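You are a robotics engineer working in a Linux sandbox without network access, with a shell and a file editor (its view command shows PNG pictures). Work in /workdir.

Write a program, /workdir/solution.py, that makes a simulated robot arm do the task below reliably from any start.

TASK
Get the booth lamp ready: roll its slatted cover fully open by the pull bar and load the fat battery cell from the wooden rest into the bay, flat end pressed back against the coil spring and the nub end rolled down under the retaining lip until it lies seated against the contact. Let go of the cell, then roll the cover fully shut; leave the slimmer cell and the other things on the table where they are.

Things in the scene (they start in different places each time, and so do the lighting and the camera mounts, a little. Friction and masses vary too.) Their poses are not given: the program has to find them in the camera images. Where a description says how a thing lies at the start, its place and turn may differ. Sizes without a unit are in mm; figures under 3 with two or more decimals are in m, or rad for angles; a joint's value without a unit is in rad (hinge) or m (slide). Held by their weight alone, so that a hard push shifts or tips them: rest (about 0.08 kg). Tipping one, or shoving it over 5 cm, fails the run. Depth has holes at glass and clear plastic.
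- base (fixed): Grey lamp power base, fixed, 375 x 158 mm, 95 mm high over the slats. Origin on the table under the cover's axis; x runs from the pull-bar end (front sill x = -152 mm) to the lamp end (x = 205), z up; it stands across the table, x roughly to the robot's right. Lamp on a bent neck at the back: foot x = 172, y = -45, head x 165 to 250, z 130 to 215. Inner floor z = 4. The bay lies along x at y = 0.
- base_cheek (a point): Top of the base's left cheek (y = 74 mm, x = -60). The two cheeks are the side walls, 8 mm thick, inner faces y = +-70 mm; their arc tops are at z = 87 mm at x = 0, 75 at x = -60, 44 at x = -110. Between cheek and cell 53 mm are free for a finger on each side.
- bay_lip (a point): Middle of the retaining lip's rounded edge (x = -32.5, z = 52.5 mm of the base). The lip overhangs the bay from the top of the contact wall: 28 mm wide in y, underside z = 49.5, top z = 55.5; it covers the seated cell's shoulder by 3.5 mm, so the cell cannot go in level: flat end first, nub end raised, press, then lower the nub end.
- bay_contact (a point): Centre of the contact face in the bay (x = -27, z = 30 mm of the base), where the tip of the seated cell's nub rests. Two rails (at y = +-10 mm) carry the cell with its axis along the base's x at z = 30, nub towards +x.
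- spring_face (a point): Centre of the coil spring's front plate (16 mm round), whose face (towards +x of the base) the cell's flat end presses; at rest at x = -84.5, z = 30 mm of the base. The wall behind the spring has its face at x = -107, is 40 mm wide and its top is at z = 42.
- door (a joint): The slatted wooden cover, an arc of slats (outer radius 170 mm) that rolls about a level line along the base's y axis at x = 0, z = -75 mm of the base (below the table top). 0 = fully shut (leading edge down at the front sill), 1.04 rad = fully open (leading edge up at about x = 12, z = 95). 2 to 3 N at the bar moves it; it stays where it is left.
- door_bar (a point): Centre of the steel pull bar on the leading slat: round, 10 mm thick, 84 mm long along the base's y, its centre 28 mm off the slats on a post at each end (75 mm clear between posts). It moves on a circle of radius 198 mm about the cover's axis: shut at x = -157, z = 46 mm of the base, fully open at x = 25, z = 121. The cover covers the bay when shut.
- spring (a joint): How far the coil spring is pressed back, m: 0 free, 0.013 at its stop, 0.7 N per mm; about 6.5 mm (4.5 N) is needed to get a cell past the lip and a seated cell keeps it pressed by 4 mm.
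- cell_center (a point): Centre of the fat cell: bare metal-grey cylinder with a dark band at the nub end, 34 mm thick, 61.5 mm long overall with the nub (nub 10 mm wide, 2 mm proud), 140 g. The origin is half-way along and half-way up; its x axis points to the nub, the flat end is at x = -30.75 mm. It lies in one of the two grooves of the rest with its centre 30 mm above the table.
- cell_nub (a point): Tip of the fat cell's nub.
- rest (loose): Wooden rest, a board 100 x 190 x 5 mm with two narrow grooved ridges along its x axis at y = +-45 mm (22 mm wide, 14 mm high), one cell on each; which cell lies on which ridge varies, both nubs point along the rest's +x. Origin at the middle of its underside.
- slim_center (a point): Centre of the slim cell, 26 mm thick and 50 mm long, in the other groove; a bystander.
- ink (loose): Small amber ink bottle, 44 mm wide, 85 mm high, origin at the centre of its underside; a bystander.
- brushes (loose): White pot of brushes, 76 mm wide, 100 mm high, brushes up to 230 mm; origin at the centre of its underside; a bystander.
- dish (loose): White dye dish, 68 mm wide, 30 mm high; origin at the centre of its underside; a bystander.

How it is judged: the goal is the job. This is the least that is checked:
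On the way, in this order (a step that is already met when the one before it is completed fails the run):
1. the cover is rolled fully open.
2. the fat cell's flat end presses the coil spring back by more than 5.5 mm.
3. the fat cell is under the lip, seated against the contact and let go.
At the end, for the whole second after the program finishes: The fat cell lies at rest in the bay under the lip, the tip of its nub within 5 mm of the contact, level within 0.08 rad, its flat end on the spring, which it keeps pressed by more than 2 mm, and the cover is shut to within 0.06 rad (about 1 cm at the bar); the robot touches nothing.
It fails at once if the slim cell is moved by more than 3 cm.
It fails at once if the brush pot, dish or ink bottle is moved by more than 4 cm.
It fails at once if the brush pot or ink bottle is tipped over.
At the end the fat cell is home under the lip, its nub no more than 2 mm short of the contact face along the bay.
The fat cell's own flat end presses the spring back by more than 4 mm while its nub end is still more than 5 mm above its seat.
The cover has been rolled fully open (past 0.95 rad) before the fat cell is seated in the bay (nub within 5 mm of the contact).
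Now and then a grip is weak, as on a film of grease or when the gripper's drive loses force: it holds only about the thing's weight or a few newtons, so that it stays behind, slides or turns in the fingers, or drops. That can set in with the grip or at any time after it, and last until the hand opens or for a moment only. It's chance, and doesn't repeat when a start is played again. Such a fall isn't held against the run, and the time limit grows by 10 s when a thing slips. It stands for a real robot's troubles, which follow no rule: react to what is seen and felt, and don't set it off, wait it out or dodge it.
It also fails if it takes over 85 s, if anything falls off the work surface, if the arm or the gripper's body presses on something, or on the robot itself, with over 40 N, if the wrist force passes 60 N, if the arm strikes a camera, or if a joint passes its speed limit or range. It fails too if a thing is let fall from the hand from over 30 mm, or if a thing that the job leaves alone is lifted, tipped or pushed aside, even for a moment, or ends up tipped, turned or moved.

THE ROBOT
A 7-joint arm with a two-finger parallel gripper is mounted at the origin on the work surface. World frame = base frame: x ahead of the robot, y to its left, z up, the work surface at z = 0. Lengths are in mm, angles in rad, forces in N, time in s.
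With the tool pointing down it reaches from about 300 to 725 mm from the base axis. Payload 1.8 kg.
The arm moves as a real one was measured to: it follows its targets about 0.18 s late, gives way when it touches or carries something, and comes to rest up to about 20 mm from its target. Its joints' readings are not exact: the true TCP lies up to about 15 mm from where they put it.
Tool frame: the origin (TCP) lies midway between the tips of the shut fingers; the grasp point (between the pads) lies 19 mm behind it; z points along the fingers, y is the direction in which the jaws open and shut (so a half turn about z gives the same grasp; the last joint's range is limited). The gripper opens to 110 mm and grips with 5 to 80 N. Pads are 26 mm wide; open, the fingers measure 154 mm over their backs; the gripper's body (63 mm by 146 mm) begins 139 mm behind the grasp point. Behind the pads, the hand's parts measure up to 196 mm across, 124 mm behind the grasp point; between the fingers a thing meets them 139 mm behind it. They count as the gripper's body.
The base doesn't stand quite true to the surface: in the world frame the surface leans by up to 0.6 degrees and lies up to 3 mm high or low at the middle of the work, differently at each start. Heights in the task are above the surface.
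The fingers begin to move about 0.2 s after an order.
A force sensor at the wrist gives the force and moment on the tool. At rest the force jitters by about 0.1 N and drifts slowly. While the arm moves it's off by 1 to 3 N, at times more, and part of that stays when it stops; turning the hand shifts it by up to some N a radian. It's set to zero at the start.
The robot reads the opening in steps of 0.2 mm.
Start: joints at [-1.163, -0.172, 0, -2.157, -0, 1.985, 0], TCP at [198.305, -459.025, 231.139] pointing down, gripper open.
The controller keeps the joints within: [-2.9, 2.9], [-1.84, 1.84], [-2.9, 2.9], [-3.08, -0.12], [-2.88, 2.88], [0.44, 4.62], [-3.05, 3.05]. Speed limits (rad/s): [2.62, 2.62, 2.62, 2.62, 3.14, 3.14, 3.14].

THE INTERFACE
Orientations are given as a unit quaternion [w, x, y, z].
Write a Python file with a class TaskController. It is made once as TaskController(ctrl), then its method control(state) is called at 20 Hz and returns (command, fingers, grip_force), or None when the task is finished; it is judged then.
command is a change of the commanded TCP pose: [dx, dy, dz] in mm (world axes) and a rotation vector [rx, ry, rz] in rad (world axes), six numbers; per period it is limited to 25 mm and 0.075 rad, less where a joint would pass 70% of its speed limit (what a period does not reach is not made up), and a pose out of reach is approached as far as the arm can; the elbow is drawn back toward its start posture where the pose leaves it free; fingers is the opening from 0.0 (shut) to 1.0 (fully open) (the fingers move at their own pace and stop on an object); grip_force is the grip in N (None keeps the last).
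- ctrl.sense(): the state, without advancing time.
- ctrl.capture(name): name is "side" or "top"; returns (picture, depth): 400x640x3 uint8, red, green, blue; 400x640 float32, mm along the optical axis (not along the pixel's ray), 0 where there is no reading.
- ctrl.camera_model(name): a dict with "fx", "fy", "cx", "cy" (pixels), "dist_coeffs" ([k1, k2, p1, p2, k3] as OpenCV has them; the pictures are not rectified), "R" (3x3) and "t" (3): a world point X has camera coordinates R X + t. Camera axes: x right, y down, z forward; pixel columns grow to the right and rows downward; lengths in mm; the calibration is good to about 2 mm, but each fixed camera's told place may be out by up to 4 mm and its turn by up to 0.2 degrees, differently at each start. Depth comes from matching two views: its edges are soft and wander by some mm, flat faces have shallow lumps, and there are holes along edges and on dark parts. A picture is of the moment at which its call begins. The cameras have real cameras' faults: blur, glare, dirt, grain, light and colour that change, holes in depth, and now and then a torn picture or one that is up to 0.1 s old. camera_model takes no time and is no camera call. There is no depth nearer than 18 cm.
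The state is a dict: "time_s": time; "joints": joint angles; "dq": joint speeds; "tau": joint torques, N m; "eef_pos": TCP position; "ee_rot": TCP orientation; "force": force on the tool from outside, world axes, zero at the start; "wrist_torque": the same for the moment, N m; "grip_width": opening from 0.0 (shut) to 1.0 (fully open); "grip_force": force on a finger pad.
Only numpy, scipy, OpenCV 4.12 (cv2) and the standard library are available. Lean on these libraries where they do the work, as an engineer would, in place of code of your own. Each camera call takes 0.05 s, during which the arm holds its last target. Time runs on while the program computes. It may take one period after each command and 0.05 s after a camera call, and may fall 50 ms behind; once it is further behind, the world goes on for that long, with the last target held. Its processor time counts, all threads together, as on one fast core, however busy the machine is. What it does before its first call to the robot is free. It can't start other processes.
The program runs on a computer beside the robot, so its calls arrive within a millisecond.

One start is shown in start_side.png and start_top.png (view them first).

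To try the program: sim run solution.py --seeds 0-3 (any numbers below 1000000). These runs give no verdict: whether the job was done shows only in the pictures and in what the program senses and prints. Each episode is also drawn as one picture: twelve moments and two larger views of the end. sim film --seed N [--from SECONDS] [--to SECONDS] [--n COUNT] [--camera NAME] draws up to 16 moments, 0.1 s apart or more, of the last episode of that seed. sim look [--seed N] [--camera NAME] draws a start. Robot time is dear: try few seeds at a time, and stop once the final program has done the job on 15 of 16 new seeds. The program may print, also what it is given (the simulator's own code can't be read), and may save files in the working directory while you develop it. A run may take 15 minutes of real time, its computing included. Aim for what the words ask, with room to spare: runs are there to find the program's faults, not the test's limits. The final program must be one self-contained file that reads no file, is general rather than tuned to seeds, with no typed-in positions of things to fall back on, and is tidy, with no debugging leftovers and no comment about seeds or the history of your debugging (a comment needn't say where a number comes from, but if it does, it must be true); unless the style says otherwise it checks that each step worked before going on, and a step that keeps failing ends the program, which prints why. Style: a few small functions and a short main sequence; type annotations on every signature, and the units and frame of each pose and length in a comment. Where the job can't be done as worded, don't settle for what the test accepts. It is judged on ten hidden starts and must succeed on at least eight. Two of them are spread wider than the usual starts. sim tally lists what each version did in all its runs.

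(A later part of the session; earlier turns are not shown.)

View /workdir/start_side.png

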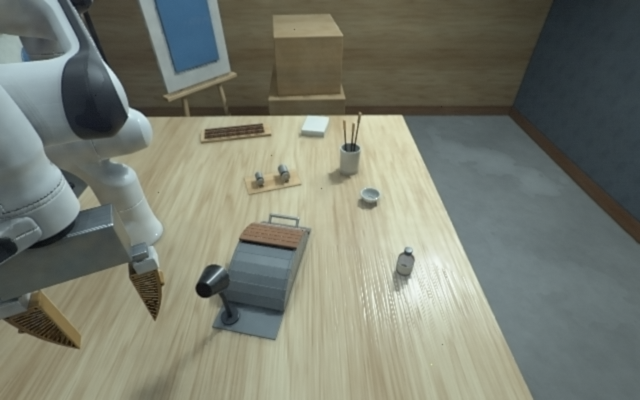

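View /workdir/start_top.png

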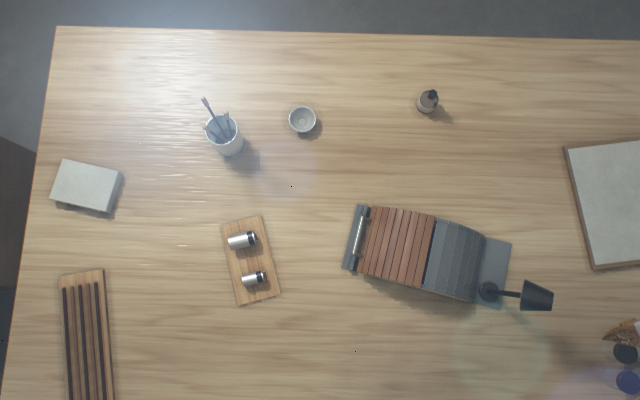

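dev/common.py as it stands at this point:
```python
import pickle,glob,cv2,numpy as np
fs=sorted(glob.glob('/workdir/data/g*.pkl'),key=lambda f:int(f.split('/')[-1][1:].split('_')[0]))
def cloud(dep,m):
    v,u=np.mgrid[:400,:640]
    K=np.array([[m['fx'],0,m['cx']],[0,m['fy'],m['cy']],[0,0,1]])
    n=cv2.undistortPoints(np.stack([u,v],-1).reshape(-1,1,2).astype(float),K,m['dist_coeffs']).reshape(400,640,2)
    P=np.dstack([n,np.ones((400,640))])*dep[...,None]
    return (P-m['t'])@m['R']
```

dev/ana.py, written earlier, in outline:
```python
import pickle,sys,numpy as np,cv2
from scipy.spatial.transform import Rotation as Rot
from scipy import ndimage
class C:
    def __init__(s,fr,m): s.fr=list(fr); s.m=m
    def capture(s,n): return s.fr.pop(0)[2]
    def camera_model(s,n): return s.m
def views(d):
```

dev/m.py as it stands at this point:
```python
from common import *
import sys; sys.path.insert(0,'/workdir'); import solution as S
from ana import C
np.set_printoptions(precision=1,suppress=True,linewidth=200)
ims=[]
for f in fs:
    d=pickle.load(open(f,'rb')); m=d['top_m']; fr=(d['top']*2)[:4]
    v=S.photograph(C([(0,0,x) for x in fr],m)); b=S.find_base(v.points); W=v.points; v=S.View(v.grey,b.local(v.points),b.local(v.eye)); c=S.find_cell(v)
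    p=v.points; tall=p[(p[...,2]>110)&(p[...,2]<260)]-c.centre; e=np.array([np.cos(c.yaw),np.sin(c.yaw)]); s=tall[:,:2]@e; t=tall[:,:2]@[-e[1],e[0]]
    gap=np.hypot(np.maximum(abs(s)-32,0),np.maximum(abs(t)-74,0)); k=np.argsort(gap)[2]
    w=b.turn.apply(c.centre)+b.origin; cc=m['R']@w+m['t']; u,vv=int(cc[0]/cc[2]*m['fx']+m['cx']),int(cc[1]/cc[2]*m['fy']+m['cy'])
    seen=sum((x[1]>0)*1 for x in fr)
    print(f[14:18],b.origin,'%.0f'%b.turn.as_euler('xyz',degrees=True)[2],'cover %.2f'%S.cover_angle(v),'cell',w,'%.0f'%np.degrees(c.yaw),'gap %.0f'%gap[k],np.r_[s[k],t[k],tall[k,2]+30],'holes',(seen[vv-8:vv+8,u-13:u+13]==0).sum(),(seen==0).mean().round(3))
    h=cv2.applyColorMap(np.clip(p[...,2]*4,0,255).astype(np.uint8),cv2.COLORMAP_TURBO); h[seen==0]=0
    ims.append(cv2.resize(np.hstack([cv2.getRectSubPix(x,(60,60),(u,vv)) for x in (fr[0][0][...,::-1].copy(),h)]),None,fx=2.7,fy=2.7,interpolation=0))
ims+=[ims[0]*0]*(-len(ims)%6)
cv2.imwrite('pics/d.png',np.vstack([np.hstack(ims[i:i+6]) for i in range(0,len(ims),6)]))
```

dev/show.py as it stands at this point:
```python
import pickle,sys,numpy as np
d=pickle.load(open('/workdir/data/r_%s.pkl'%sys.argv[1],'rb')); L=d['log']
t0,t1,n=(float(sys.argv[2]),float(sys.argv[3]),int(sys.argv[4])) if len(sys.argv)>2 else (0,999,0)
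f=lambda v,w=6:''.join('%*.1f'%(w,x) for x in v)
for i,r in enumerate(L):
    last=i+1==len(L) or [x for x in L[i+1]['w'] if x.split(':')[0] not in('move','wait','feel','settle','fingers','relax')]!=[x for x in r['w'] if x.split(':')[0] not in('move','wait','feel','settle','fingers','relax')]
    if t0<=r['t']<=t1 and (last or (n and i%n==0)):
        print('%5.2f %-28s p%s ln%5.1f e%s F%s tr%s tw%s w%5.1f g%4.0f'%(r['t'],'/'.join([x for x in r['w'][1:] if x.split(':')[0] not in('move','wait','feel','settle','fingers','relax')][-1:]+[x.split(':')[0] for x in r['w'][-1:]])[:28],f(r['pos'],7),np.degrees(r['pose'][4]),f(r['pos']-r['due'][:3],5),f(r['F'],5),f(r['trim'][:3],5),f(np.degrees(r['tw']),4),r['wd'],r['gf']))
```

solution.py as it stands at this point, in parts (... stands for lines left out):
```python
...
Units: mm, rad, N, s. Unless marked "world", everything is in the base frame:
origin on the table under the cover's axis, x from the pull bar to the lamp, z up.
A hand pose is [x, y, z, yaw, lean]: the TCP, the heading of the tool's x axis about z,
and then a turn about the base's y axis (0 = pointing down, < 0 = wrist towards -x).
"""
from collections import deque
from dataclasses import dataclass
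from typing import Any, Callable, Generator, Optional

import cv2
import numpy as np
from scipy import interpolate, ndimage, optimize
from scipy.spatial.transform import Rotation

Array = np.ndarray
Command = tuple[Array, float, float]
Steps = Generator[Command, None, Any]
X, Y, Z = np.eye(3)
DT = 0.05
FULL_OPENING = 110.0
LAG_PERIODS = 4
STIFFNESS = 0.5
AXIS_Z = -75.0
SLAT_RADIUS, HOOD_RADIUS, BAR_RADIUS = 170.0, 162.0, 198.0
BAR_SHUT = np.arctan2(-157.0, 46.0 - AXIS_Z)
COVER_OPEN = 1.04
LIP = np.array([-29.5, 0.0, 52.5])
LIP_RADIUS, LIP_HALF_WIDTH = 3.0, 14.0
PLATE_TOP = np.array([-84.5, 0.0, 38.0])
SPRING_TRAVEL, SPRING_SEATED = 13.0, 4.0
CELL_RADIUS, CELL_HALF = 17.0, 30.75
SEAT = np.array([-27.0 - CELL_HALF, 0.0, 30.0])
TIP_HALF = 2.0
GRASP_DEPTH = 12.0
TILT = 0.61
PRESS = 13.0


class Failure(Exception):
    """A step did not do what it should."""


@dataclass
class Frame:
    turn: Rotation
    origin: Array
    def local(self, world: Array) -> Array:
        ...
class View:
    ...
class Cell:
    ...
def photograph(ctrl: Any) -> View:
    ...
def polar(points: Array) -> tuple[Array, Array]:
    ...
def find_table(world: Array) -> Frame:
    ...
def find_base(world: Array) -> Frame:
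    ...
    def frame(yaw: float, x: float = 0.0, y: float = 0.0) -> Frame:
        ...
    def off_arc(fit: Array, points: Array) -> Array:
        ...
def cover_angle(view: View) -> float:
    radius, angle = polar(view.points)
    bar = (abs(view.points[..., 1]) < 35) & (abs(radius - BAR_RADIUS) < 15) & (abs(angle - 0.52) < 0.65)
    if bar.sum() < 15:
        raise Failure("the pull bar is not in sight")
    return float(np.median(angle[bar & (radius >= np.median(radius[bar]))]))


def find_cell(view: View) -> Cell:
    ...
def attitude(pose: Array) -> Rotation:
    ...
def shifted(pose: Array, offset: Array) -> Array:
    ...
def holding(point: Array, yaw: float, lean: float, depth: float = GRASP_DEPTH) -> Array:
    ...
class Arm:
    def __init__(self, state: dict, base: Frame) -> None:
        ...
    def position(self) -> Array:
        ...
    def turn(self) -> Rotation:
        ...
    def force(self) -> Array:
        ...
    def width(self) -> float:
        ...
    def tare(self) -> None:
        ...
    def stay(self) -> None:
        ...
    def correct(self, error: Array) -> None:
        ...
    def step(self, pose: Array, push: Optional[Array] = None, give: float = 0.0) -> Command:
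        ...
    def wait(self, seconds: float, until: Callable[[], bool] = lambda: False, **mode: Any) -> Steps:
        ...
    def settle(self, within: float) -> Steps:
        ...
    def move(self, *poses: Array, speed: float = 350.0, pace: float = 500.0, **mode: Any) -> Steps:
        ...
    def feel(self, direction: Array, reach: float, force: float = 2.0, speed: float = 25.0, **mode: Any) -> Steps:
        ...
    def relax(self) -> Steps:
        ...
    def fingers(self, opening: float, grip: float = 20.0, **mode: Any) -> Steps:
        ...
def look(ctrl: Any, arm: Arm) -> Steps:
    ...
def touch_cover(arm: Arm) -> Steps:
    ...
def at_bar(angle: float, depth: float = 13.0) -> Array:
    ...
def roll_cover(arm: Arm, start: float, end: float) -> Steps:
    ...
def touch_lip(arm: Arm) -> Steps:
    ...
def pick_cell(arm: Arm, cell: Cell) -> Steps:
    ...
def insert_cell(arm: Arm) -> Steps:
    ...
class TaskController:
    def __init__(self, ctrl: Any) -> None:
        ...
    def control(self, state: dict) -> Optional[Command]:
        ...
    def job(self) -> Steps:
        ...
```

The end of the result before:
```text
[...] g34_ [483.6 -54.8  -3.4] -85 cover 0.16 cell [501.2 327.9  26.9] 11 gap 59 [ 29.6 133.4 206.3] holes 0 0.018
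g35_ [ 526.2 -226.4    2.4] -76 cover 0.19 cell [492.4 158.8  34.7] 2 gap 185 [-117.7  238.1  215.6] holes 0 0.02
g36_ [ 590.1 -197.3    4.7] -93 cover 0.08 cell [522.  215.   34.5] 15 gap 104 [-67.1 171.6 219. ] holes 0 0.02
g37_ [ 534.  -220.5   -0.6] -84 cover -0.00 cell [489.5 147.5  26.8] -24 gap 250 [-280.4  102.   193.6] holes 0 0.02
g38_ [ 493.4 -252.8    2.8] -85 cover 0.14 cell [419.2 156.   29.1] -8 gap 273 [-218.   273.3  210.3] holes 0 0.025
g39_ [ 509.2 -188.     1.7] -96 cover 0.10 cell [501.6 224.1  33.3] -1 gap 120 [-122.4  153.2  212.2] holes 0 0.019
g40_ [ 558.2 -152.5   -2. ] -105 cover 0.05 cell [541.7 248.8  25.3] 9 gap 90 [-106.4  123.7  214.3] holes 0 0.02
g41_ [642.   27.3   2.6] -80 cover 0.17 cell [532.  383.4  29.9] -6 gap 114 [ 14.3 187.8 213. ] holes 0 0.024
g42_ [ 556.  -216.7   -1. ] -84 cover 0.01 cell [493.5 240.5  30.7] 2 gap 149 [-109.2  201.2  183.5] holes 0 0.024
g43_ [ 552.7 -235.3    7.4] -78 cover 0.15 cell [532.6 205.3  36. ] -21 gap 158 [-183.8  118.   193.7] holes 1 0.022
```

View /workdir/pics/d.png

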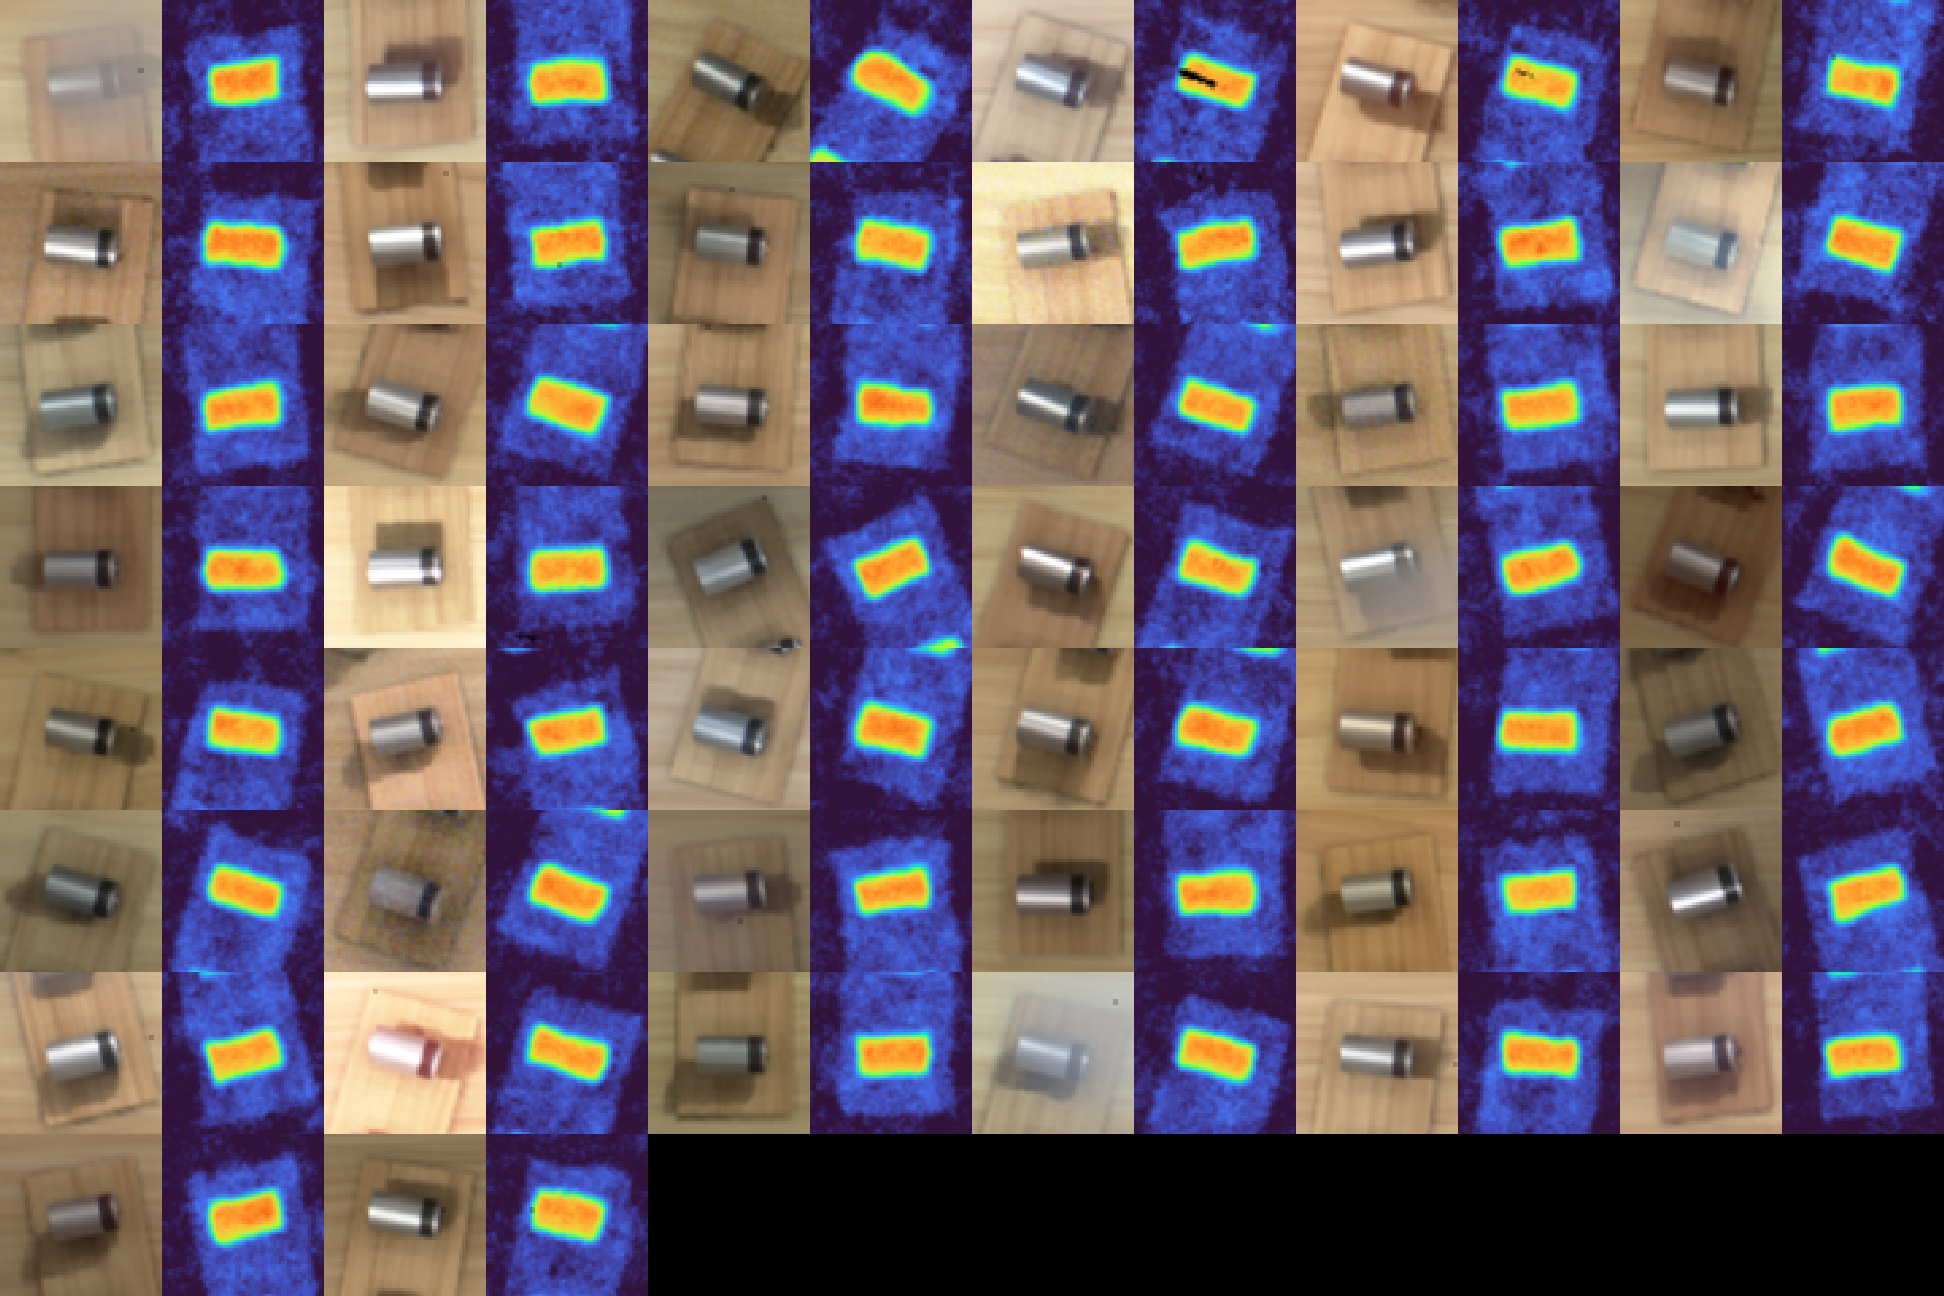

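```bash
cd /workdir; cp solution.py dev/v5.py; cat > solution.py <<'E'
"""Roll the lamp base's cover open, load the fat cell into the bay and roll the cover shut.

The top camera finds things, the fingertips measure how far the arm's readings are out, and the
wrist force guides the cell in. Each stage is checked in a new picture and repeated if it failed.

Units are mm, rad, N and s. Points, directions and forces are in the base frame unless marked
"world": origin on the table under the cover's axis, x towards the lamp, z up.
A pose is [x, y, z, lean x, lean y, yaw]: the TCP, then the hand, which starts pointing down with
its x axis at `yaw` about z and is tipped by the level rotation vector `lean`.
"""
from collections import deque
from dataclasses import dataclass
from typing import Any, Callable, Generator, Optional

import numpy as np
from scipy import interpolate, ndimage, optimize, stats
from scipy.spatial.transform import Rotation

Array = np.ndarray
Command = tuple[Array, float, float]  # TCP change (world mm, rad), opening (0 to 1), grip (N)
Steps = Generator[Command, None, Any]  # an action: one command per control period

X, Y, Z = np.eye(3)

# The lamp base and the fat cell: mm in the base frame, angles in rad.
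AXIS_Z = -75.0  # height of the cover's axis
SLAT_RADIUS, HOOD_RADIUS, BAR_RADIUS = 170.0, 162.0, 198.0  # about that axis; the hood is the fixed rear arc
BAR_SHUT = np.arctan2(-157.0, 46.0 - AXIS_Z)  # the shut bar's angle from the vertical
COVER_SHUT, COVER_OPEN = 0.0, 1.04
LIP = np.array([-29.5, 0.0, 52.5])  # centre of the rounding of the lip's edge
LIP_RADIUS, LIP_HALF_WIDTH = 3.0, 14.0
PLATE_TOP = np.array([-84.5, 0.0, 38.0])  # upper edge of the free spring's plate
SPRING_RETURN = 9.0  # the spring's travel from its stop to where a seated cell holds it
CELL_RADIUS, CELL_HALF = 17.0, 30.75
SEAT = np.array([-27.0 - CELL_HALF, 0.0, 30.0])  # centre of the seated cell
GROOVE_SPACING, RIDGE_HEIGHT = 90.0, 14.0  # of the wooden rest

# The robot and how it is used.
DT = 0.05  # s, control period
FULL_OPENING = 110.0  # mm
TIP_HALF = 2.0  # mm, half the thickness of the shut fingertips
STIFFNESS = 0.5  # N/mm, roughly, at the TCP
FRICTION_OUT, FRICTION_UP = 4.8, 2.7  # mm by which joint friction holds the TCP back, outwards and upwards
FORCE_LIMIT = 30.0  # N, at which any motion is given up
GRASP_DEPTH = 12.0  # mm that the fingertips reach past the axis of the bar or the cell
TILT = 0.61  # rad, nub raised, as the cell enters the bay
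PRESS = 13.0  # N, enough to keep the spring at its stop
ATTEMPTS = 3


class Failure(Exception):
    """A step did not do what it should."""


# ---------------------------------------------------------------- seeing

@dataclass
class Frame:
    """A frame's turn and origin (mm) in its parent frame."""
    turn: Rotation
    origin: Array

    def local(self, points: Array) -> Array:
        """Points (mm) of the parent frame, in this frame."""
        return (points - self.origin) @ self.turn.as_matrix()


@dataclass
class View:
    """What the top camera sees: each pixel's brightness and point (mm), and the camera's place (mm)."""
    grey: Array
    points: Array
    eye: Array

    def within(self, frame: Frame) -> "View":
        return View(self.grey, frame.local(self.points), frame.local(self.eye))

    def outline(self, mask: Array, height: float) -> Array:
        """Where the masked pixels' rays cross a height (mm), which the soft edges of the depth don't blur."""
        rays = self.points[mask] - self.eye
        return self.eye + rays * (height - self.eye[2]) / rays[:, 2:]


@dataclass
class Scene:
    """Each pixel's height (mm) without the fat cell; that cell's place (mm) and direction on the rest."""
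    heights: Array
    place: Array
    groove: Array


@dataclass
class Cell:
    """The fat cell: centre (mm), level unit vector towards the nub, and the nub's pitch above it (rad)."""
    centre: Array
    heading: Array
    pitch: float


def photograph(ctrl: Any) -> View:
    """Average a few pictures of the top camera into a world-frame view, with the holes filled."""
    pictures, depths = map(np.array, zip(*(ctrl.capture("top") for _ in range(4))))
    model = ctrl.camera_model("top")
    seen = (depths > 0).sum(0)
    nearest = ndimage.distance_transform_edt(seen == 0, return_distances=False, return_indices=True)
    depth = (depths.sum(0) / np.maximum(seen, 1))[tuple(nearest)]
    pixels = np.indices(depth.shape, np.float32)[::-1].reshape(2, -1).T
    lens = np.array([[model["fx"], 0, model["cx"]], [0, model["fy"], model["cy"]], [0, 0, 1]])
    rays = cv2.undistortPoints(pixels[:, None].copy(), lens, model["dist_coeffs"]).reshape(*depth.shape, 2)
    points = np.dstack([rays * depth[..., None], depth])
    return View(pictures.mean((0, 3)), (points - model["t"]) @ model["R"], -model["t"] @ model["R"])


def polar(points: Array) -> tuple[Array, Array]:
    """Radius (mm) about the cover's axis and angle (rad) from the shut bar, of points (mm)."""
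    x, z = points[..., 0], points[..., 2] - AXIS_Z
    return np.hypot(x, z), np.arctan2(x, z) - BAR_SHUT


def long_axis(points: Array) -> Array:
    """Level unit vector along which points are spread most."""
    return np.r_[np.linalg.eigh(np.cov(points[:, :2].T))[1][:, 1], 0]


def find_table(world: Array) -> Frame:
    """The work surface, in the world, from a picture of world points (mm)."""
    points = world[::4, ::4].reshape(-1, 3)
    points = points[np.hypot(points[:, 0], points[:, 1]) < 800]
    terms, plane = np.c_[points[:, :2], np.ones(len(points))], np.zeros(3)
    for band in (20, 10, 5, 4):
        near = abs(points[:, 2] - terms @ plane) < band
        plane = np.linalg.lstsq(terms[near], points[near, 2], rcond=None)[0]
    return Frame(Rotation.align_vectors([-plane[0], -plane[1], 1], Z)[0], plane[2] * Z)


def find_base(world: Array) -> Frame:
    """The base frame, in the world: the arc of slats and hood fitted to a picture of world points (mm)."""
    table = find_table(world)
    level = table.local(world)
    labels, _ = ndimage.label((level[..., 2] > 45) & (level[..., 2] < 105))
    arc = level[labels == np.argmax(np.bincount(labels[labels > 0], minlength=1))]

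    def frame(yaw: float, x: float = 0.0, y: float = 0.0) -> Frame:
        turn = Rotation.from_euler("z", yaw)
        return Frame(turn, arc.mean(0) * (X + Y) + turn.apply([x, y, 0]))

    def off_arc(fit: Array, points: Array) -> Array:
        local = frame(*fit[:2]).local(points)
        return polar(local)[0] - np.where(local[:, 0] < 15, SLAT_RADIUS, HOOD_RADIUS) + fit[2]

    yaw = np.arctan2(*long_axis(arc)[1::-1])
    tall = frame(yaw).local(level[(level[..., 2] > 125) & (level[..., 2] < 220)])
    lamp = tall[(abs(abs(tall[:, 0]) - 210) < 60) & (abs(tall[:, 1]) < 100)]
    if len(lamp) < 30:
        raise Failure("the lamp base is not in sight")
    yaw += np.pi * (np.median(lamp[:, 0]) < 0)
    rough = frame(yaw).local(arc)
    inner = arc[(abs(rough[:, 1]) < 62) & (abs(rough[:, 0] - 20) > 25)]  # clear of the sides and the cover's end
    fit = optimize.least_squares(off_arc, [yaw, 0, 0], args=(inner,), loss="soft_l1", f_scale=2).x
    skin = frame(*fit[:2]).local(arc[abs(off_arc(fit, arc)) < 3])
    base = frame(*fit[:2], np.percentile(skin[:, 1], [3, 97]).mean())
    return Frame(table.turn * base.turn, table.origin + table.turn.apply(base.origin))


def cover_angle(view: View) -> float:
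    """How far the cover is open (rad), from where its bar is."""
    radius, angle = polar(view.points)
    bar = (abs(view.points[..., 1]) < 35) & (abs(radius - BAR_RADIUS) < 15) & (abs(angle - COVER_OPEN / 2) < 0.65)
    if bar.sum() < 15:
        raise Failure("the pull bar is not in sight")
    return float(np.median(angle[bar & (radius >= np.median(radius[bar]))]))


def blobs(mask: Array, least: int, most: int) -> list[Array]:
    """Masks of the connected patches of `least` to `most` pixels, largest first."""
    labels, _ = ndimage.label(mask)
    sizes = np.bincount(labels.ravel())
    return [labels == label for label in np.argsort(-sizes) if label and least < sizes[label] < most]


def find_scene(view: View) -> Scene:
    """Find the rest as two cell-high patches one groove spacing apart; the larger is the fat cell."""
    heights = view.points[..., 2]
    cells = [(mask, view.outline(mask, SEAT[2]).mean(0)) for mask in blobs(heights > 24, 100, 600)
             if 33 < np.percentile(heights[mask], 85) < 52]
    for (mask, fat), (_, slim) in combinations(cells, 2):
        spacing = np.linalg.norm(slim - fat)
        if abs(spacing - GROOVE_SPACING) < 10:
            emptied = np.where(ndimage.binary_dilation(mask, iterations=3), np.minimum(heights, RIDGE_HEIGHT), heights)
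            return Scene(emptied, fat, np.cross(Z, slim - fat) / spacing)
    raise Failure("the two cells are not in sight")


def find_cell(view: View, scene: Scene) -> Cell:
    """Find the fat cell wherever it lies, as what stands out from the scene without it."""
    heights = view.points[..., 2]
    found = blobs(ndimage.binary_opening((heights - scene.heights > 13) & (heights < 110), np.ones((5, 5))), 140, 700)
    if not found:
        raise Failure("the fat cell is not in sight")
    points, grey = view.points[found[0]], view.grey[found[0]]
    outline = view.outline(found[0], np.median(points[:, 2]) - 8)
    centre, heading = outline.mean(0), long_axis(outline)
    along, across = (points - centre) @ heading, (outline - centre) @ np.cross(Z, heading)
    crest = (abs(along) < 14) & (abs(across) < 8)
    slope, top = stats.theilslopes(points[crest, 2], along[crest], method="joint")[:2]
    pitch = np.arctan(slope) if abs(slope) > 0.15 else 0.0
    centre[2] = top + 1.5 - CELL_RADIUS / np.cos(pitch)  # the soft depth shows the crest a little low
    if np.linalg.norm(centre - scene.place) < 6:
        heading, pitch = scene.groove * np.sign(scene.groove @ heading), 0.0
    axial = (points - centre) @ (heading * np.cos(pitch) + Z * np.sin(pitch))
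    ahead, behind = (np.percentile(grey[(abs(axial - band) < 6) & (abs(across) < 11)], 35) for band in (19, -19))
    sign = 1 if ahead < behind else -1  # the dark band is at the nub end
    return Cell(centre, sign * heading, sign * pitch)


def looks_seated(cell: Cell) -> bool:
    """Whether the cell lies in the bay the right way round and about level."""
    return bool(np.linalg.norm(cell.centre - SEAT) < 9 and cell.heading[0] > 0.95 and abs(cell.pitch) < 0.26)


def lean_away(view: View, cell: Cell) -> float:
    """Roll (rad) about the cell's heading that keeps the hand's body off tall things beside the cell."""
    tall = view.points[(view.points[..., 2] > 150) & (view.points[..., 2] < 260)] - cell.centre
    beside = tall[abs(tall @ cell.heading) < 80] @ np.cross(Z, cell.heading)
    nearest = min(beside, key=abs, default=np.inf)
    return float(np.sign(nearest) * np.clip((130 - abs(nearest)) / 170, 0, 0.25))


# ---------------------------------------------------------------- moving

def attitude(pose: Array) -> Rotation:
    """The tool's turn in a pose."""
    return Rotation.from_rotvec([pose[3], pose[4], 0]) * Rotation.from_euler("xz", [np.pi, pose[5]])


def shifted(pose: Array, offset: Array) -> Array:
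    """A pose moved by an offset (mm)."""
    return pose + np.r_[offset, 0, 0, 0]


def at_height(pose: Array, height: float) -> Array:
    """A pose moved straight up or down to a height (mm)."""
    return shifted(pose, (height - pose[2]) * Z)


def reaching(point: Array, lean: Array, yaw: float, depth: float = 0.0) -> Array:
    """The pose with the TCP `depth` (mm) past a point (mm); lean is a level rotation vector, yaw in rad."""
    pose = np.r_[point, lean[:2], yaw]
    return shifted(pose, attitude(pose).apply(depth * Z))


def never() -> bool:
    return False


class Arm:
    """Follows poses in the base frame, making up for the arm's lag, friction and reading error.

    The motions pass `push` and `give` on to `step`, and end early, returning True, once `until` holds.
    """

    def __init__(self, state: dict, base: Frame) -> None:
        self.base = base
        self.foot = base.local(np.zeros(3))  # mm, where the robot stands
        self.error = np.zeros(3)  # mm, TCP reading minus truth, as it is at the base's origin
        self.zero = np.zeros(3)  # N, force reading when nothing is touched
        self.trim = np.zeros(6)  # mm and rotation vector, integral part of the command
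        self.drag = np.zeros(3)  # the last direction of travel, which friction opposes
        self.opening, self.grip = FULL_OPENING, 20.0  # mm and N, as ordered
        self.least_width = 0.0  # mm, below which the thing held is lost
        self.sense(state)
        self.sent = self.position, self.turn
        self.pose = np.r_[self.position, 0, 0, np.pi / 2 - np.arctan2(*self.turn.apply(X)[:2])]
        self.stay()

    def azimuth(self, point: Array) -> float:
        """Direction (rad) of a point (mm) from the robot's foot."""
        return float(np.pi / 2 - np.arctan2(*(point - self.foot)[:2]))

    def swing(self, point: Array) -> Rotation:
        """The arm's turn from the base's origin to a point (mm); the reading error turns with it."""
        return Rotation.from_euler("z", self.azimuth(point) - self.azimuth(np.zeros(3)))

    def sense(self, state: dict) -> None:
        reading = self.base.local(state["eef_pos"])
        self.position = reading - self.swing(reading).apply(self.error)  # mm, TCP
        self.turn = self.base.turn.inv() * Rotation.from_quat(state["ee_rot"], scalar_first=True)
        self.force = self.base.turn.inv().apply(state["force"]) - self.zero  # N, on the tool
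        self.width = state["grip_width"] * FULL_OPENING  # mm

    def tare(self) -> None:
        self.zero, self.force = self.zero + self.force, np.zeros(3)

    def stay(self) -> None:
        """Make the place where the TCP is now its target."""
        self.previous = self.position
        self.pose = self.due = np.r_[self.position, self.pose[3:]]
        self.history = deque([self.pose] * 3, 3)

    def correct(self, error: Array) -> None:
        """Take in that the TCP's position still reads too high by `error` (mm) here."""
        self.error = self.error + self.swing(self.position).inv().apply(error)
        self.position = self.position - error
        self.stay()

    def step(self, pose: Array, push: Optional[Array] = None, give: float = 0.0) -> Command:
        """One period towards a pose, yielding by `give` (mm/N); along `push` (N), exert that force instead."""
        advance = 0.35 * (self.history[0] - self.due)  # `due` is where an arm that only lags would be
        self.due = self.due + advance
        moved, stride = self.position - self.previous, (pose - self.pose)[:3]
        miss, lag = self.due[:3] - self.position, advance[:3] - moved
        want = miss + give * self.force
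        if push is not None:
            along = push / np.linalg.norm(push)
            miss, lag, stride, want = (v - along * (v @ along) for v in (miss, lag, stride, want))
            want = want + along * np.clip((self.force + push) @ along / STIFFNESS, -12, 12)
            pose = shifted(pose, along * ((self.position - pose[:3]) @ along))
            self.trim[:3] -= along * ((pose - self.pose)[:3] @ along)
        calm = 1 / (1 + (max(np.linalg.norm(stride), np.linalg.norm(advance[:3])) / 4) ** 2)
        unstick = np.clip(want - np.clip(want, -0.5, 0.5), -1.5, 1.5) / (1 + (moved / 0.15) ** 2)
        twist = np.clip((attitude(self.due) * self.turn.inv()).as_rotvec(), -0.03, 0.03)
        self.trim = np.clip(self.trim + DT * calm * np.r_[3.5 * want + 6 * unstick, 0.4 * twist], -60, 60)
        self.drag += (stride - np.linalg.norm(stride) * self.drag) / max(4.5, np.linalg.norm(stride))
        out = Rotation.from_euler("z", self.azimuth(pose[:3])).apply(X)
        friction = FRICTION_OUT * out * (self.drag @ out) + FRICTION_UP * Z * self.drag
        self.pose, self.previous = pose, self.position
        self.history.append(pose)
        lead = self.swing(pose[:3]).apply(self.error) + self.trim[:3] + friction + 0.8 * miss + 1.5 * lag
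        return self.send(pose[:3] + lead, Rotation.from_rotvec(self.trim[3:]) * attitude(pose))

    def send(self, point: Array, turn: Rotation) -> Command:
        """The command that moves the controller's target to a point (mm) and turn, within its limits."""
        change = np.array([point - self.sent[0], (turn * self.sent[1].inv()).as_rotvec()])
        change /= np.maximum(1, np.linalg.norm(change, axis=1) / [24, 0.07])[:, None]
        self.sent = self.sent[0] + change[0], Rotation.from_rotvec(change[1]) * self.sent[1]
        return self.base.turn.apply(change).ravel(), self.opening / FULL_OPENING, self.grip

    def follow(self, poses: Iterable[Array], until: Callable[[], bool] = never, **mode: Any) -> Steps:
        """Go through poses, one per period, watching the force and the thing held."""
        for pose in poses:
            if np.linalg.norm(self.force) > FORCE_LIMIT:
                raise Failure("the hand ran into something")
            if self.width < self.least_width:
                raise Failure("the thing held slipped out of the fingers")
            if until():
                return True
            yield self.step(pose, **mode)
        return False

    def wait(self, seconds: float, **mode: Any) -> Steps:
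        return self.follow([self.pose] * round(seconds / DT), **mode)

    def settle(self, within: float) -> Steps:
        """Wait, at most a little over a second, for the TCP to come `within` (mm) of its target."""
        yield from self.wait(0.25)
        yield from self.wait(1.0, until=lambda: np.linalg.norm(self.pose[:3] - self.position) < within)

    def move(self, *poses: Array, speed: float = 350.0, pace: float = 500.0, **mode: Any) -> Steps:
        """Go to the last pose, rounding the corners at the others; speed in mm/s, pace in mm/s^2."""
        degree = min(len(poses), 2)
        knots = np.r_[[0] * degree, np.linspace(0, 1, len(poses) + 2 - degree), [1] * degree]
        path = interpolate.BSpline(knots, np.array([self.pose, *poses]), degree)(np.linspace(0, 1, 100))
        distances, turns = np.linalg.norm(np.diff(path, axis=0).reshape(-1, 2, 3), axis=2).T
        times = np.r_[0, np.cumsum(np.hypot(distances / speed, turns / 1.3) + 1e-9)]
        count = int(max(1.5 * times[-1], np.sqrt(6 * distances.sum() / pace)) / DT) + 1
        share = np.arange(1, count + 1) / count
        timed = interpolate.make_interp_spline(times / times[-1], path, 1)
        return self.follow(timed(share ** 2 * (3 - 2 * share)), **mode)

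    def feel(self, what: str, direction: Array, reach: float, force: float = 2.0, **mode: Any) -> Steps:
        """Creep at most `reach` (mm) along a direction until it is opposed by `force` (N); returns the TCP."""
        poses = [shifted(self.pose, direction * distance) for distance in np.arange(1.2, reach + 6, 1.2)]
        if not (yield from self.follow(poses, until=lambda: -self.force @ direction > force, **mode)):
            raise Failure(f"the hand did not feel {what}")
        self.stay()
        return self.position

    def relax(self) -> Steps:
        """Give way to whatever presses on the hand."""
        self.stay()
        for _ in range(round(1.5 / DT)):
            if np.linalg.norm(self.force) < 3:
                break
            yield self.step(self.pose, give=2.0)
        self.stay()

    def grasp(self, what: str, thickness: float, grip: float, **mode: Any) -> Steps:
        """Shut the fingers with `grip` (N) on a thing of a known thickness (mm)."""
        self.tare()
        self.opening, self.grip = 0.0, grip
        yield from self.wait(0.5, **mode)
        self.least_width = thickness - 7  # the pads flex, so the opening reads a few mm short
        if not self.least_width < self.width < thickness + 4:
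            raise Failure(f"the fingers did not close on {what}")

    def let_go(self) -> Steps:
        """Open the fingers a little and draw them back."""
        self.least_width = 0.0
        yield from self.relax()
        self.opening = min(self.width + 22, max(self.opening, 54))
        yield from self.wait(0.5)
        yield from self.move(shifted(self.pose, attitude(self.pose).apply(-38 * Z)), pace=1000)


# ---------------------------------------------------------------- the steps of the job

def touch_cover(arm: Arm) -> Steps:
    """Measure the arm's reading error in x and z by touching the slats' crown and their front slope."""
    arm.opening = 0.0
    above = reaching(np.array([-15, 0, AXIS_Z + SLAT_RADIUS + 24]), 0 * Y, np.pi / 2)
    yield from arm.move(at_height(arm.pose, 280), at_height(above, 280), above, speed=420)
    yield from arm.settle(4)
    arm.tare()
    crown = yield from arm.feel("the cover's crown", -Z, 50)
    yield from arm.move(shifted(arm.pose, 15 * Z), shifted(arm.pose, -80 * X - 6 * Z))
    yield from arm.settle(4)
    arm.tare()
    slope = yield from arm.feel("the cover's slope", -Z, 50)
    tips = np.array([crown, slope + TIP_HALF * X])
    x, z = optimize.fsolve(lambda error: polar(tips - [error[0], 0, error[1]])[0] - SLAT_RADIUS, [0, 0])
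    arm.correct(x * X + z * Z)


def touch_lip(arm: Arm) -> Steps:
    """Measure the arm's reading error in y by bringing one finger sideways against the lip."""
    arm.opening = 66.0
    astride = reaching(LIP - [6, 0, 10], 0 * Y, np.pi)
    yield from arm.move(at_height(astride, 230), shifted(astride, 80 * Z), astride)
    yield from arm.settle(4)
    arm.tare()
    touch = yield from arm.feel("the side of the lip", Y, 42)
    arm.correct((touch[1] - arm.width / 2 + LIP_HALF_WIDTH) * Y)
    yield from arm.move(shifted(arm.pose, -8 * Y), shifted(arm.pose, -8 * Y + 25 * Z), pace=1000)


def at_bar(angle: float, depth: float = GRASP_DEPTH + 1) -> Array:
    """The pose `depth` (mm) past the bar at a cover angle (rad); the hand leans less as the cover opens."""
    bar = AXIS_Z * Z + Rotation.from_euler("y", BAR_SHUT + angle).apply(BAR_RADIUS * Z)
    return reaching(bar, -0.55 * (1 - angle / COVER_OPEN) * Y, np.pi / 2, depth)


def roll_cover(arm: Arm, start: float, end: float) -> Steps:
    """Take the bar at cover angle `start` (rad) and roll it against the stop at `end` (rad)."""
    above = at_bar(start, -22)
    height = max(above[2] + 35, arm.pose[2])
    yield from arm.move(at_height(arm.pose, height), at_height(above, height), above)
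    arm.opening = 36.0
    yield from arm.settle(4)
    yield from arm.move(at_bar(start))
    yield from arm.settle(3)
    yield from arm.grasp("the pull bar", 10.0, 25.0, give=1.5)
    arm.stay()
    sign = np.sign(end - COVER_OPEN / 2)
    yield from arm.move(*map(at_bar, np.linspace(start, end - 0.02 * sign, 9)[1:]), speed=120, give=1.5)
    onwards = sign * Rotation.from_euler("y", BAR_SHUT + end).apply(X)
    yield from arm.feel("the cover's stop", onwards, 30, force=8.0, give=1.0)


def pick_cell(arm: Arm, cell: Cell, roll: float) -> Steps:
    """Grasp the cell square across its middle, with the hand rolled about it by `roll` (rad).

    Returns the yaw (rad) that points the nub along x and the TCP's depth (mm) past the cell's axis.
    """
    heading = np.arctan2(cell.heading[1], cell.heading[0])
    half_turns = np.round((arm.azimuth(cell.centre) + 0.9 - heading) / np.pi)  # keeps the last joint in range
    lean = cell.pitch * np.cross(cell.heading, Z) + roll * cell.heading
    above, grasp = (reaching(cell.centre, lean, heading + half_turns * np.pi, depth) for depth in (-35, GRASP_DEPTH))
    arm.opening = 60.0
    yield from arm.move(at_height(arm.pose, max(arm.pose[2], 140)), shifted(above, 75 * Z), above)
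    yield from arm.settle(4)
    arm.tare()
    if (yield from arm.move(grasp, until=lambda: arm.force[2] > 7)):
        yield from arm.relax()
    yield from arm.settle(1.2)
    depth = (arm.position - cell.centre) @ attitude(grasp).apply(Z)
    if depth < 2:
        raise Failure("the fingers could not reach round the cell")
    yield from arm.grasp("the cell", 2 * CELL_RADIUS, 50.0)
    return np.pi * (half_turns % 2), depth


def press_spring(arm: Arm, yaw: float, depth: float) -> Steps:
    """Bring the tilted cell down on the lip, slide it on to the spring and press that to its stop.

    Returns how much higher (mm) than planned the hand has to be, as the lip shows it.
    """
    axis, _, up = Rotation.from_euler("y", -TILT).apply(np.eye(3))
    centre = axis * (PLATE_TOP @ axis + CELL_HALF + 13) + up * (LIP @ up + LIP_RADIUS + CELL_RADIUS)
    on_lip = reaching(centre, -TILT * Y, yaw, depth)
    ready = shifted(on_lip, 12 * up)
    yield from arm.move(shifted(arm.pose, 40 * Z), at_height(arm.pose, 125), at_height(ready, 135), ready)
    yield from arm.settle(2)
    arm.tare()
    rise = ((yield from arm.feel("the lip under the cell", -up, 24, force=1.5)) - on_lip[:3]) @ up
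    yield from arm.move(shifted(on_lip, (rise + 4) * up))
    yield from arm.wait(0.5, until=lambda: np.linalg.norm(arm.force) < 0.8)
    touch = yield from arm.feel("the spring", -axis, 26)
    yield from arm.wait(3.0, push=-PRESS * X, give=0.5,
                        until=lambda: arm.force[0] > PRESS - 2 or touch[0] - arm.position[0] > 26)
    if arm.force[0] < PRESS - 2 or touch[0] - arm.position[0] < 8:
        raise Failure("the cell did not press the spring back")
    return rise * up[2]


def roll_under_lip(arm: Arm, yaw: float, depth: float, seat_height: float) -> Steps:
    """Keeping the spring pressed, lower the nub end until the cell's axis is level at `seat_height` (mm)."""
    def middle(tilt: float) -> Array:
        return Rotation.from_euler("y", -tilt).apply(CELL_HALF * X)  # mm, from the flat end

    flat_end = (arm.position - attitude(arm.pose).apply(depth * Z) - middle(TILT)) * (X + Z)
    sink = (seat_height - 2 - flat_end[2]) * Z  # a little into the rails, so that it rests on them
    poses = [reaching(flat_end + share * sink + middle(tilt), -tilt * Y, yaw, depth)
             for share, tilt in np.linspace([0, TILT], [1, 0], 6)[1:]]
    if (yield from arm.move(*poses, speed=22, push=-PRESS * X, give=0.4, until=lambda: arm.force[0] < PRESS / 2)):
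        raise Failure("the cell slid in the fingers")
    yield from arm.wait(0.4, push=-PRESS * X, give=0.4)


def ease_to_contact(arm: Arm) -> Steps:
    """Let the spring bring the nub up to the contact; only under the lip can it travel that far."""
    start = arm.position[0]
    yield from arm.wait(3.0, push=6 * X, give=0.7,
                        until=lambda: arm.force[0] < -3 or arm.position[0] - start > 2 * SPRING_RETURN)
    if abs(arm.position[0] - start - SPRING_RETURN) > 2.5:
        raise Failure("the nub did not come to the contact")


def load_cell(arm: Arm, cell: Cell, roll: float) -> Steps:
    """Pick the cell up and seat it; should that fail with the cell still held, set it down."""
    yaw, depth = yield from pick_cell(arm, cell, roll)
    try:
        rise = yield from press_spring(arm, yaw, depth)
        yield from roll_under_lip(arm, yaw, depth, SEAT[2] + rise)
        yield from ease_to_contact(arm)
    except Failure:
        if arm.width > arm.least_width:
            yield from arm.relax()
            yield from arm.feel("a place to set the cell down", -Z, arm.position[2], force=3.0)
        raise


def press_home(arm: Arm) -> Steps:
    """Press the nub end of a cell that lies in the bay down with the fingertips, and check its height."""
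    arm.opening = 0.0
    top = reaching(SEAT + [12, 0, CELL_RADIUS], 0 * Y, np.pi / 2)
    yield from arm.move(at_height(top, 230), shifted(top, 80 * Z), shifted(top, 20 * Z))
    yield from arm.settle(2)
    arm.tare()
    touch = yield from arm.feel("the cell", -Z, 45, force=12.0)
    if abs(touch[2] - top[2]) > 3:
        raise Failure("the cell did not go under the lip")


class TaskController:
    """Runs the job one command at a time."""

    def __init__(self, ctrl: Any) -> None:
        self.ctrl = ctrl
        self.arm: Optional[Arm] = None
        self.pressed_last = False
        self.steps = self.job()

    def control(self, state: dict) -> Optional[Command]:
        if self.arm:
            self.arm.sense(state)
        try:
            return next(self.steps, None)
        except Failure as failure:
            print(f"Stopped: {failure}.")
            return None

    def job(self) -> Steps:
        world = photograph(self.ctrl)
        self.arm = Arm(self.ctrl.sense(), find_base(world.points))
        self.view = world.within(self.arm.base)
        yield from touch_cover(self.arm)
        yield from self.set_cover("opening the cover", COVER_OPEN)
        scene = find_scene(self.view)
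        yield from touch_lip(self.arm)
        yield from self.achieve("loading the cell", lambda: self.seat_cell(find_cell(self.view, scene)),
                                lambda: looks_seated(find_cell(self.view, scene)))
        yield from self.set_cover("shutting the cover", COVER_SHUT)
        print("Done: the cell is seated and the cover is shut.")

    def achieve(self, stage: str, act: Callable[[], Steps], done: Callable[[], bool]) -> Steps:
        """Act, let go and look, until the action felt right and the picture agrees."""
        for _ in range(ATTEMPTS):
            action, trouble = act(), ""
            try:
                yield from action
            except Failure as failure:
                trouble = str(failure)
            yield from self.arm.let_go()
            yield from self.look()
            if not trouble and done():
                return
            print(f"Trouble in {stage}: {trouble or 'it does not look done'}.")
        raise Failure(f"{stage} failed {ATTEMPTS} times")

    def look(self) -> Steps:
        """Take the hand out of the top camera's way, up and to the robot's right, and take a new view."""
        arm = self.arm
        aside = arm.foot + Rotation.from_euler("z", arm.azimuth(np.zeros(3)) - 0.3).apply(410 * X)
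        yield from arm.move(at_height(arm.pose, 230), at_height(reaching(aside, 0 * Y, 0.7 * np.pi), 250), pace=1000)
        yield from arm.wait(0.1)
        self.view = photograph(self.ctrl).within(arm.base)

    def set_cover(self, stage: str, angle: float) -> Steps:
        """Roll the cover to one of its stops, given as its angle (rad)."""
        return self.achieve(stage, lambda: roll_cover(self.arm, cover_angle(self.view), angle),
                            lambda: abs(cover_angle(self.view) - angle) < 0.045)

    def seat_cell(self, cell: Cell) -> Steps:
        """Press a nearly seated cell home, unless that has just failed; otherwise load it afresh."""
        self.pressed_last = looks_seated(cell) and not self.pressed_last
        return press_home(self.arm) if self.pressed_last else load_cell(self.arm, cell, lean_away(self.view, cell))
E
sed -i 's/^from typing import Any, Callable, Generator, Optional/from itertools import combinations\nfrom typing import Any, Callable, Generator, Iterable, Optional/; s/^import numpy as np/import cv2\nimport numpy as np/' solution.py
cat > dev/m.py <<'E'
from common import *
import sys,time; sys.path.insert(0,'/workdir'); import solution as S
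from ana import C,views
np.set_printoptions(precision=1,suppress=True,linewidth=200)
for f in fs:
    d=pickle.load(open(f,'rb')); m=d['top_m']; fr=(d['top']*2)[:4]; t=time.process_time()
    v=S.photograph(C([(0,0,x) for x in fr],m)); b=S.find_base(v.points); v=v.within(b); sc=S.find_scene(v); c=S.find_cell(v,sc)
    print(f[14:18],c.centre-sc.place,'%.0f %.2f roll %.2f  %.2fs'%(np.degrees(np.arctan2(*c.heading[1::-1])),c.pitch,S.lean_away(v,c),time.process_time()-t))
for tag in '172896 53358 101404 118066 106950 116976 68960'.split():
    base,V=views(pickle.load(open('data/r_%s.pkl'%tag,'rb'))); sc=S.find_scene(V[1][1]); c=S.find_cell(V[2][1],sc); print(c.centre-S.SEAT,c.heading.round(2),c.pitch,S.looks_seated(c))
E
python3 dev/m.py
```

```text
g0_9 [ 0.8 -0.4  1.1] 24 -0.00 roll 0.00  0.32s
g1_1 [ 0.1  0.2 -0.2] -16 -0.00 roll 0.00  0.34s
g2_5 [ 1.3 -0.7 -0.5] -5 -0.00 roll 0.14  0.30s
g3_1 [ 0.7 -0.3 -1.6] -12 -0.00 roll 0.00  0.25s
g4_1 [ 0.7 -0.1 -3. ] -13 -0.00 roll 0.00  0.26s
g5_1 [ 0.4 -0.3 -1.2] 5 -0.00 roll 0.00  0.33s
g6_1 [ 1.5 -1.3  0.9] 2 -0.00 roll 0.00  0.32s
g7_6 [ 0.5 -1.1 -0.5] 24 -0.00 roll 0.00  0.27s
g8_1 [ 0.  -0.4 -1.1] -15 -0.00 roll 0.00  0.26s
g9_6 [ 0.8 -0.9 -0.3] 8 -0.00 roll 0.00  0.26s
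g10_ [1.1 0.1 0.9] 24 -0.00 roll 0.00  0.25s
g11_ [ 0.9 -0.4  0.2] 4 -0.00 roll 0.00  0.24s
g12_ [ 0.4 -0.6 -0.2] -4 -0.00 roll 0.00  0.27s
g13_ [ 0.8 -0.3 -0.7] -0 -0.00 roll 0.00  0.27s
g14_ [ 0.3 -0.4  1.2] 8 -0.00 roll 0.00  0.27s
g15_ [ 1.3 -0.3 -1.2] -8 -0.00 roll 0.00  0.27s
g16_ [ 0.8 -0.9 -0.6] 14 -0.00 roll 0.00  0.27s
g17_ [ 0.6 -0.6 -0.1] 12 -0.00 roll 0.00  0.25s
g18_ [ 0.5 -0.4  0.3] 14 -0.00 roll 0.00  0.24s
g19_ [ 0.4  0.1 -0.7] 16 -0.00 roll 0.00  0.25s
g20_ [ 0.  -1.3  0.1] 23 -0.00 roll 0.00  0.26s
g21_ [ 0.9 -0.4 -0.4] 1 -0.00 roll 0.00  0.23s
g22_ [ 0.8 -0.7  0.1] 5 -0.00 roll 0.00  0.23s
g23_ [ 0.4 -0.5  0.9] 5 -0.00 roll 0.00  0.21s
g24_ [ 0.4 -0.7 -1.1] -17 -0.00 roll 0.00  0.21s
g25_ [ 1.  -0.8 -0.6] 13 -0.00 roll 0.23  0.31s
g26_ [ 1.5 -0.9  1.2] -23 -0.00 roll 0.00  0.26s
g27_ [ 1.1 -0.5  0.8] -10 -0.00 roll 0.00  0.31s
g28_ [ 1.  -0.3 -0.2] -3 -0.00 roll 0.00  0.25s
g29_ [ 1.  -0.3  0.3] 33 -0.00 roll 0.00  0.33s
g30_ [ 0.6 -0.8 -0.5] -20 -0.00 roll 0.00  0.29s
g31_ [ 1.4 -1.1  0.7] -10 -0.00 roll 0.00  0.32s
g32_ [ 0.2 -1.5  0.1] 15 -0.00 roll 0.00  0.42s
g33_ [ 0.4  0.2 -0.1] 10 -0.00 roll 0.00  0.33s
g34_ [ 0.6 -0.6 -1.6] 11 -0.00 roll 0.00  0.26s
g35_ [ 0.4 -0.4 -0.7] 2 -0.00 roll 0.00  0.27s
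g36_ [ 0.9 -0.  -1.1] 14 -0.00 roll 0.00  0.25s
g37_ [ 0.2 -0.3 -0.9] -24 -0.00 roll 0.00  0.25s
g38_ [ 0.7 -0.2 -0.4] -8 -0.00 roll 0.00  0.26s
g39_ [ 1.  -0.6  0. ] -1 -0.00 roll 0.00  0.30s
g40_ [ 0.3 -0.4 -0.4] 9 -0.00 roll 0.00  0.32s
g41_ [ 1.3 -0.7 -0.8] -7 -0.00 roll 0.00  0.25s
g42_ [ 0.4 -0.5  0.4] 3 -0.00 roll 0.00  0.23s
g43_ [-0.  -0.7 -0.8] -21 -0.00 roll 0.00  0.24s
[ 0.3 -6.2  2.6] [ 1.  0. -0.] -0.0 True
[ 2.  -4.3  1.2] [ 1. -0. -0.] -0.0 True
[ 0.6 -6.2  1. ] [ 1.  -0.1 -0. ] -0.0 True
[-0.6 -2.3  1.8] [ 1. -0. -0.] -0.0 True
[ 1.3 -4.4  3. ] [ 1.  0. -0.] -0.0 True
[-0.7 -3.5  0.7] [ 1.   0.1 -0. ] -0.0 True
[-0.1 -3.3  1.7] [ 1.   0.1 -0. ] -0.0 True
```

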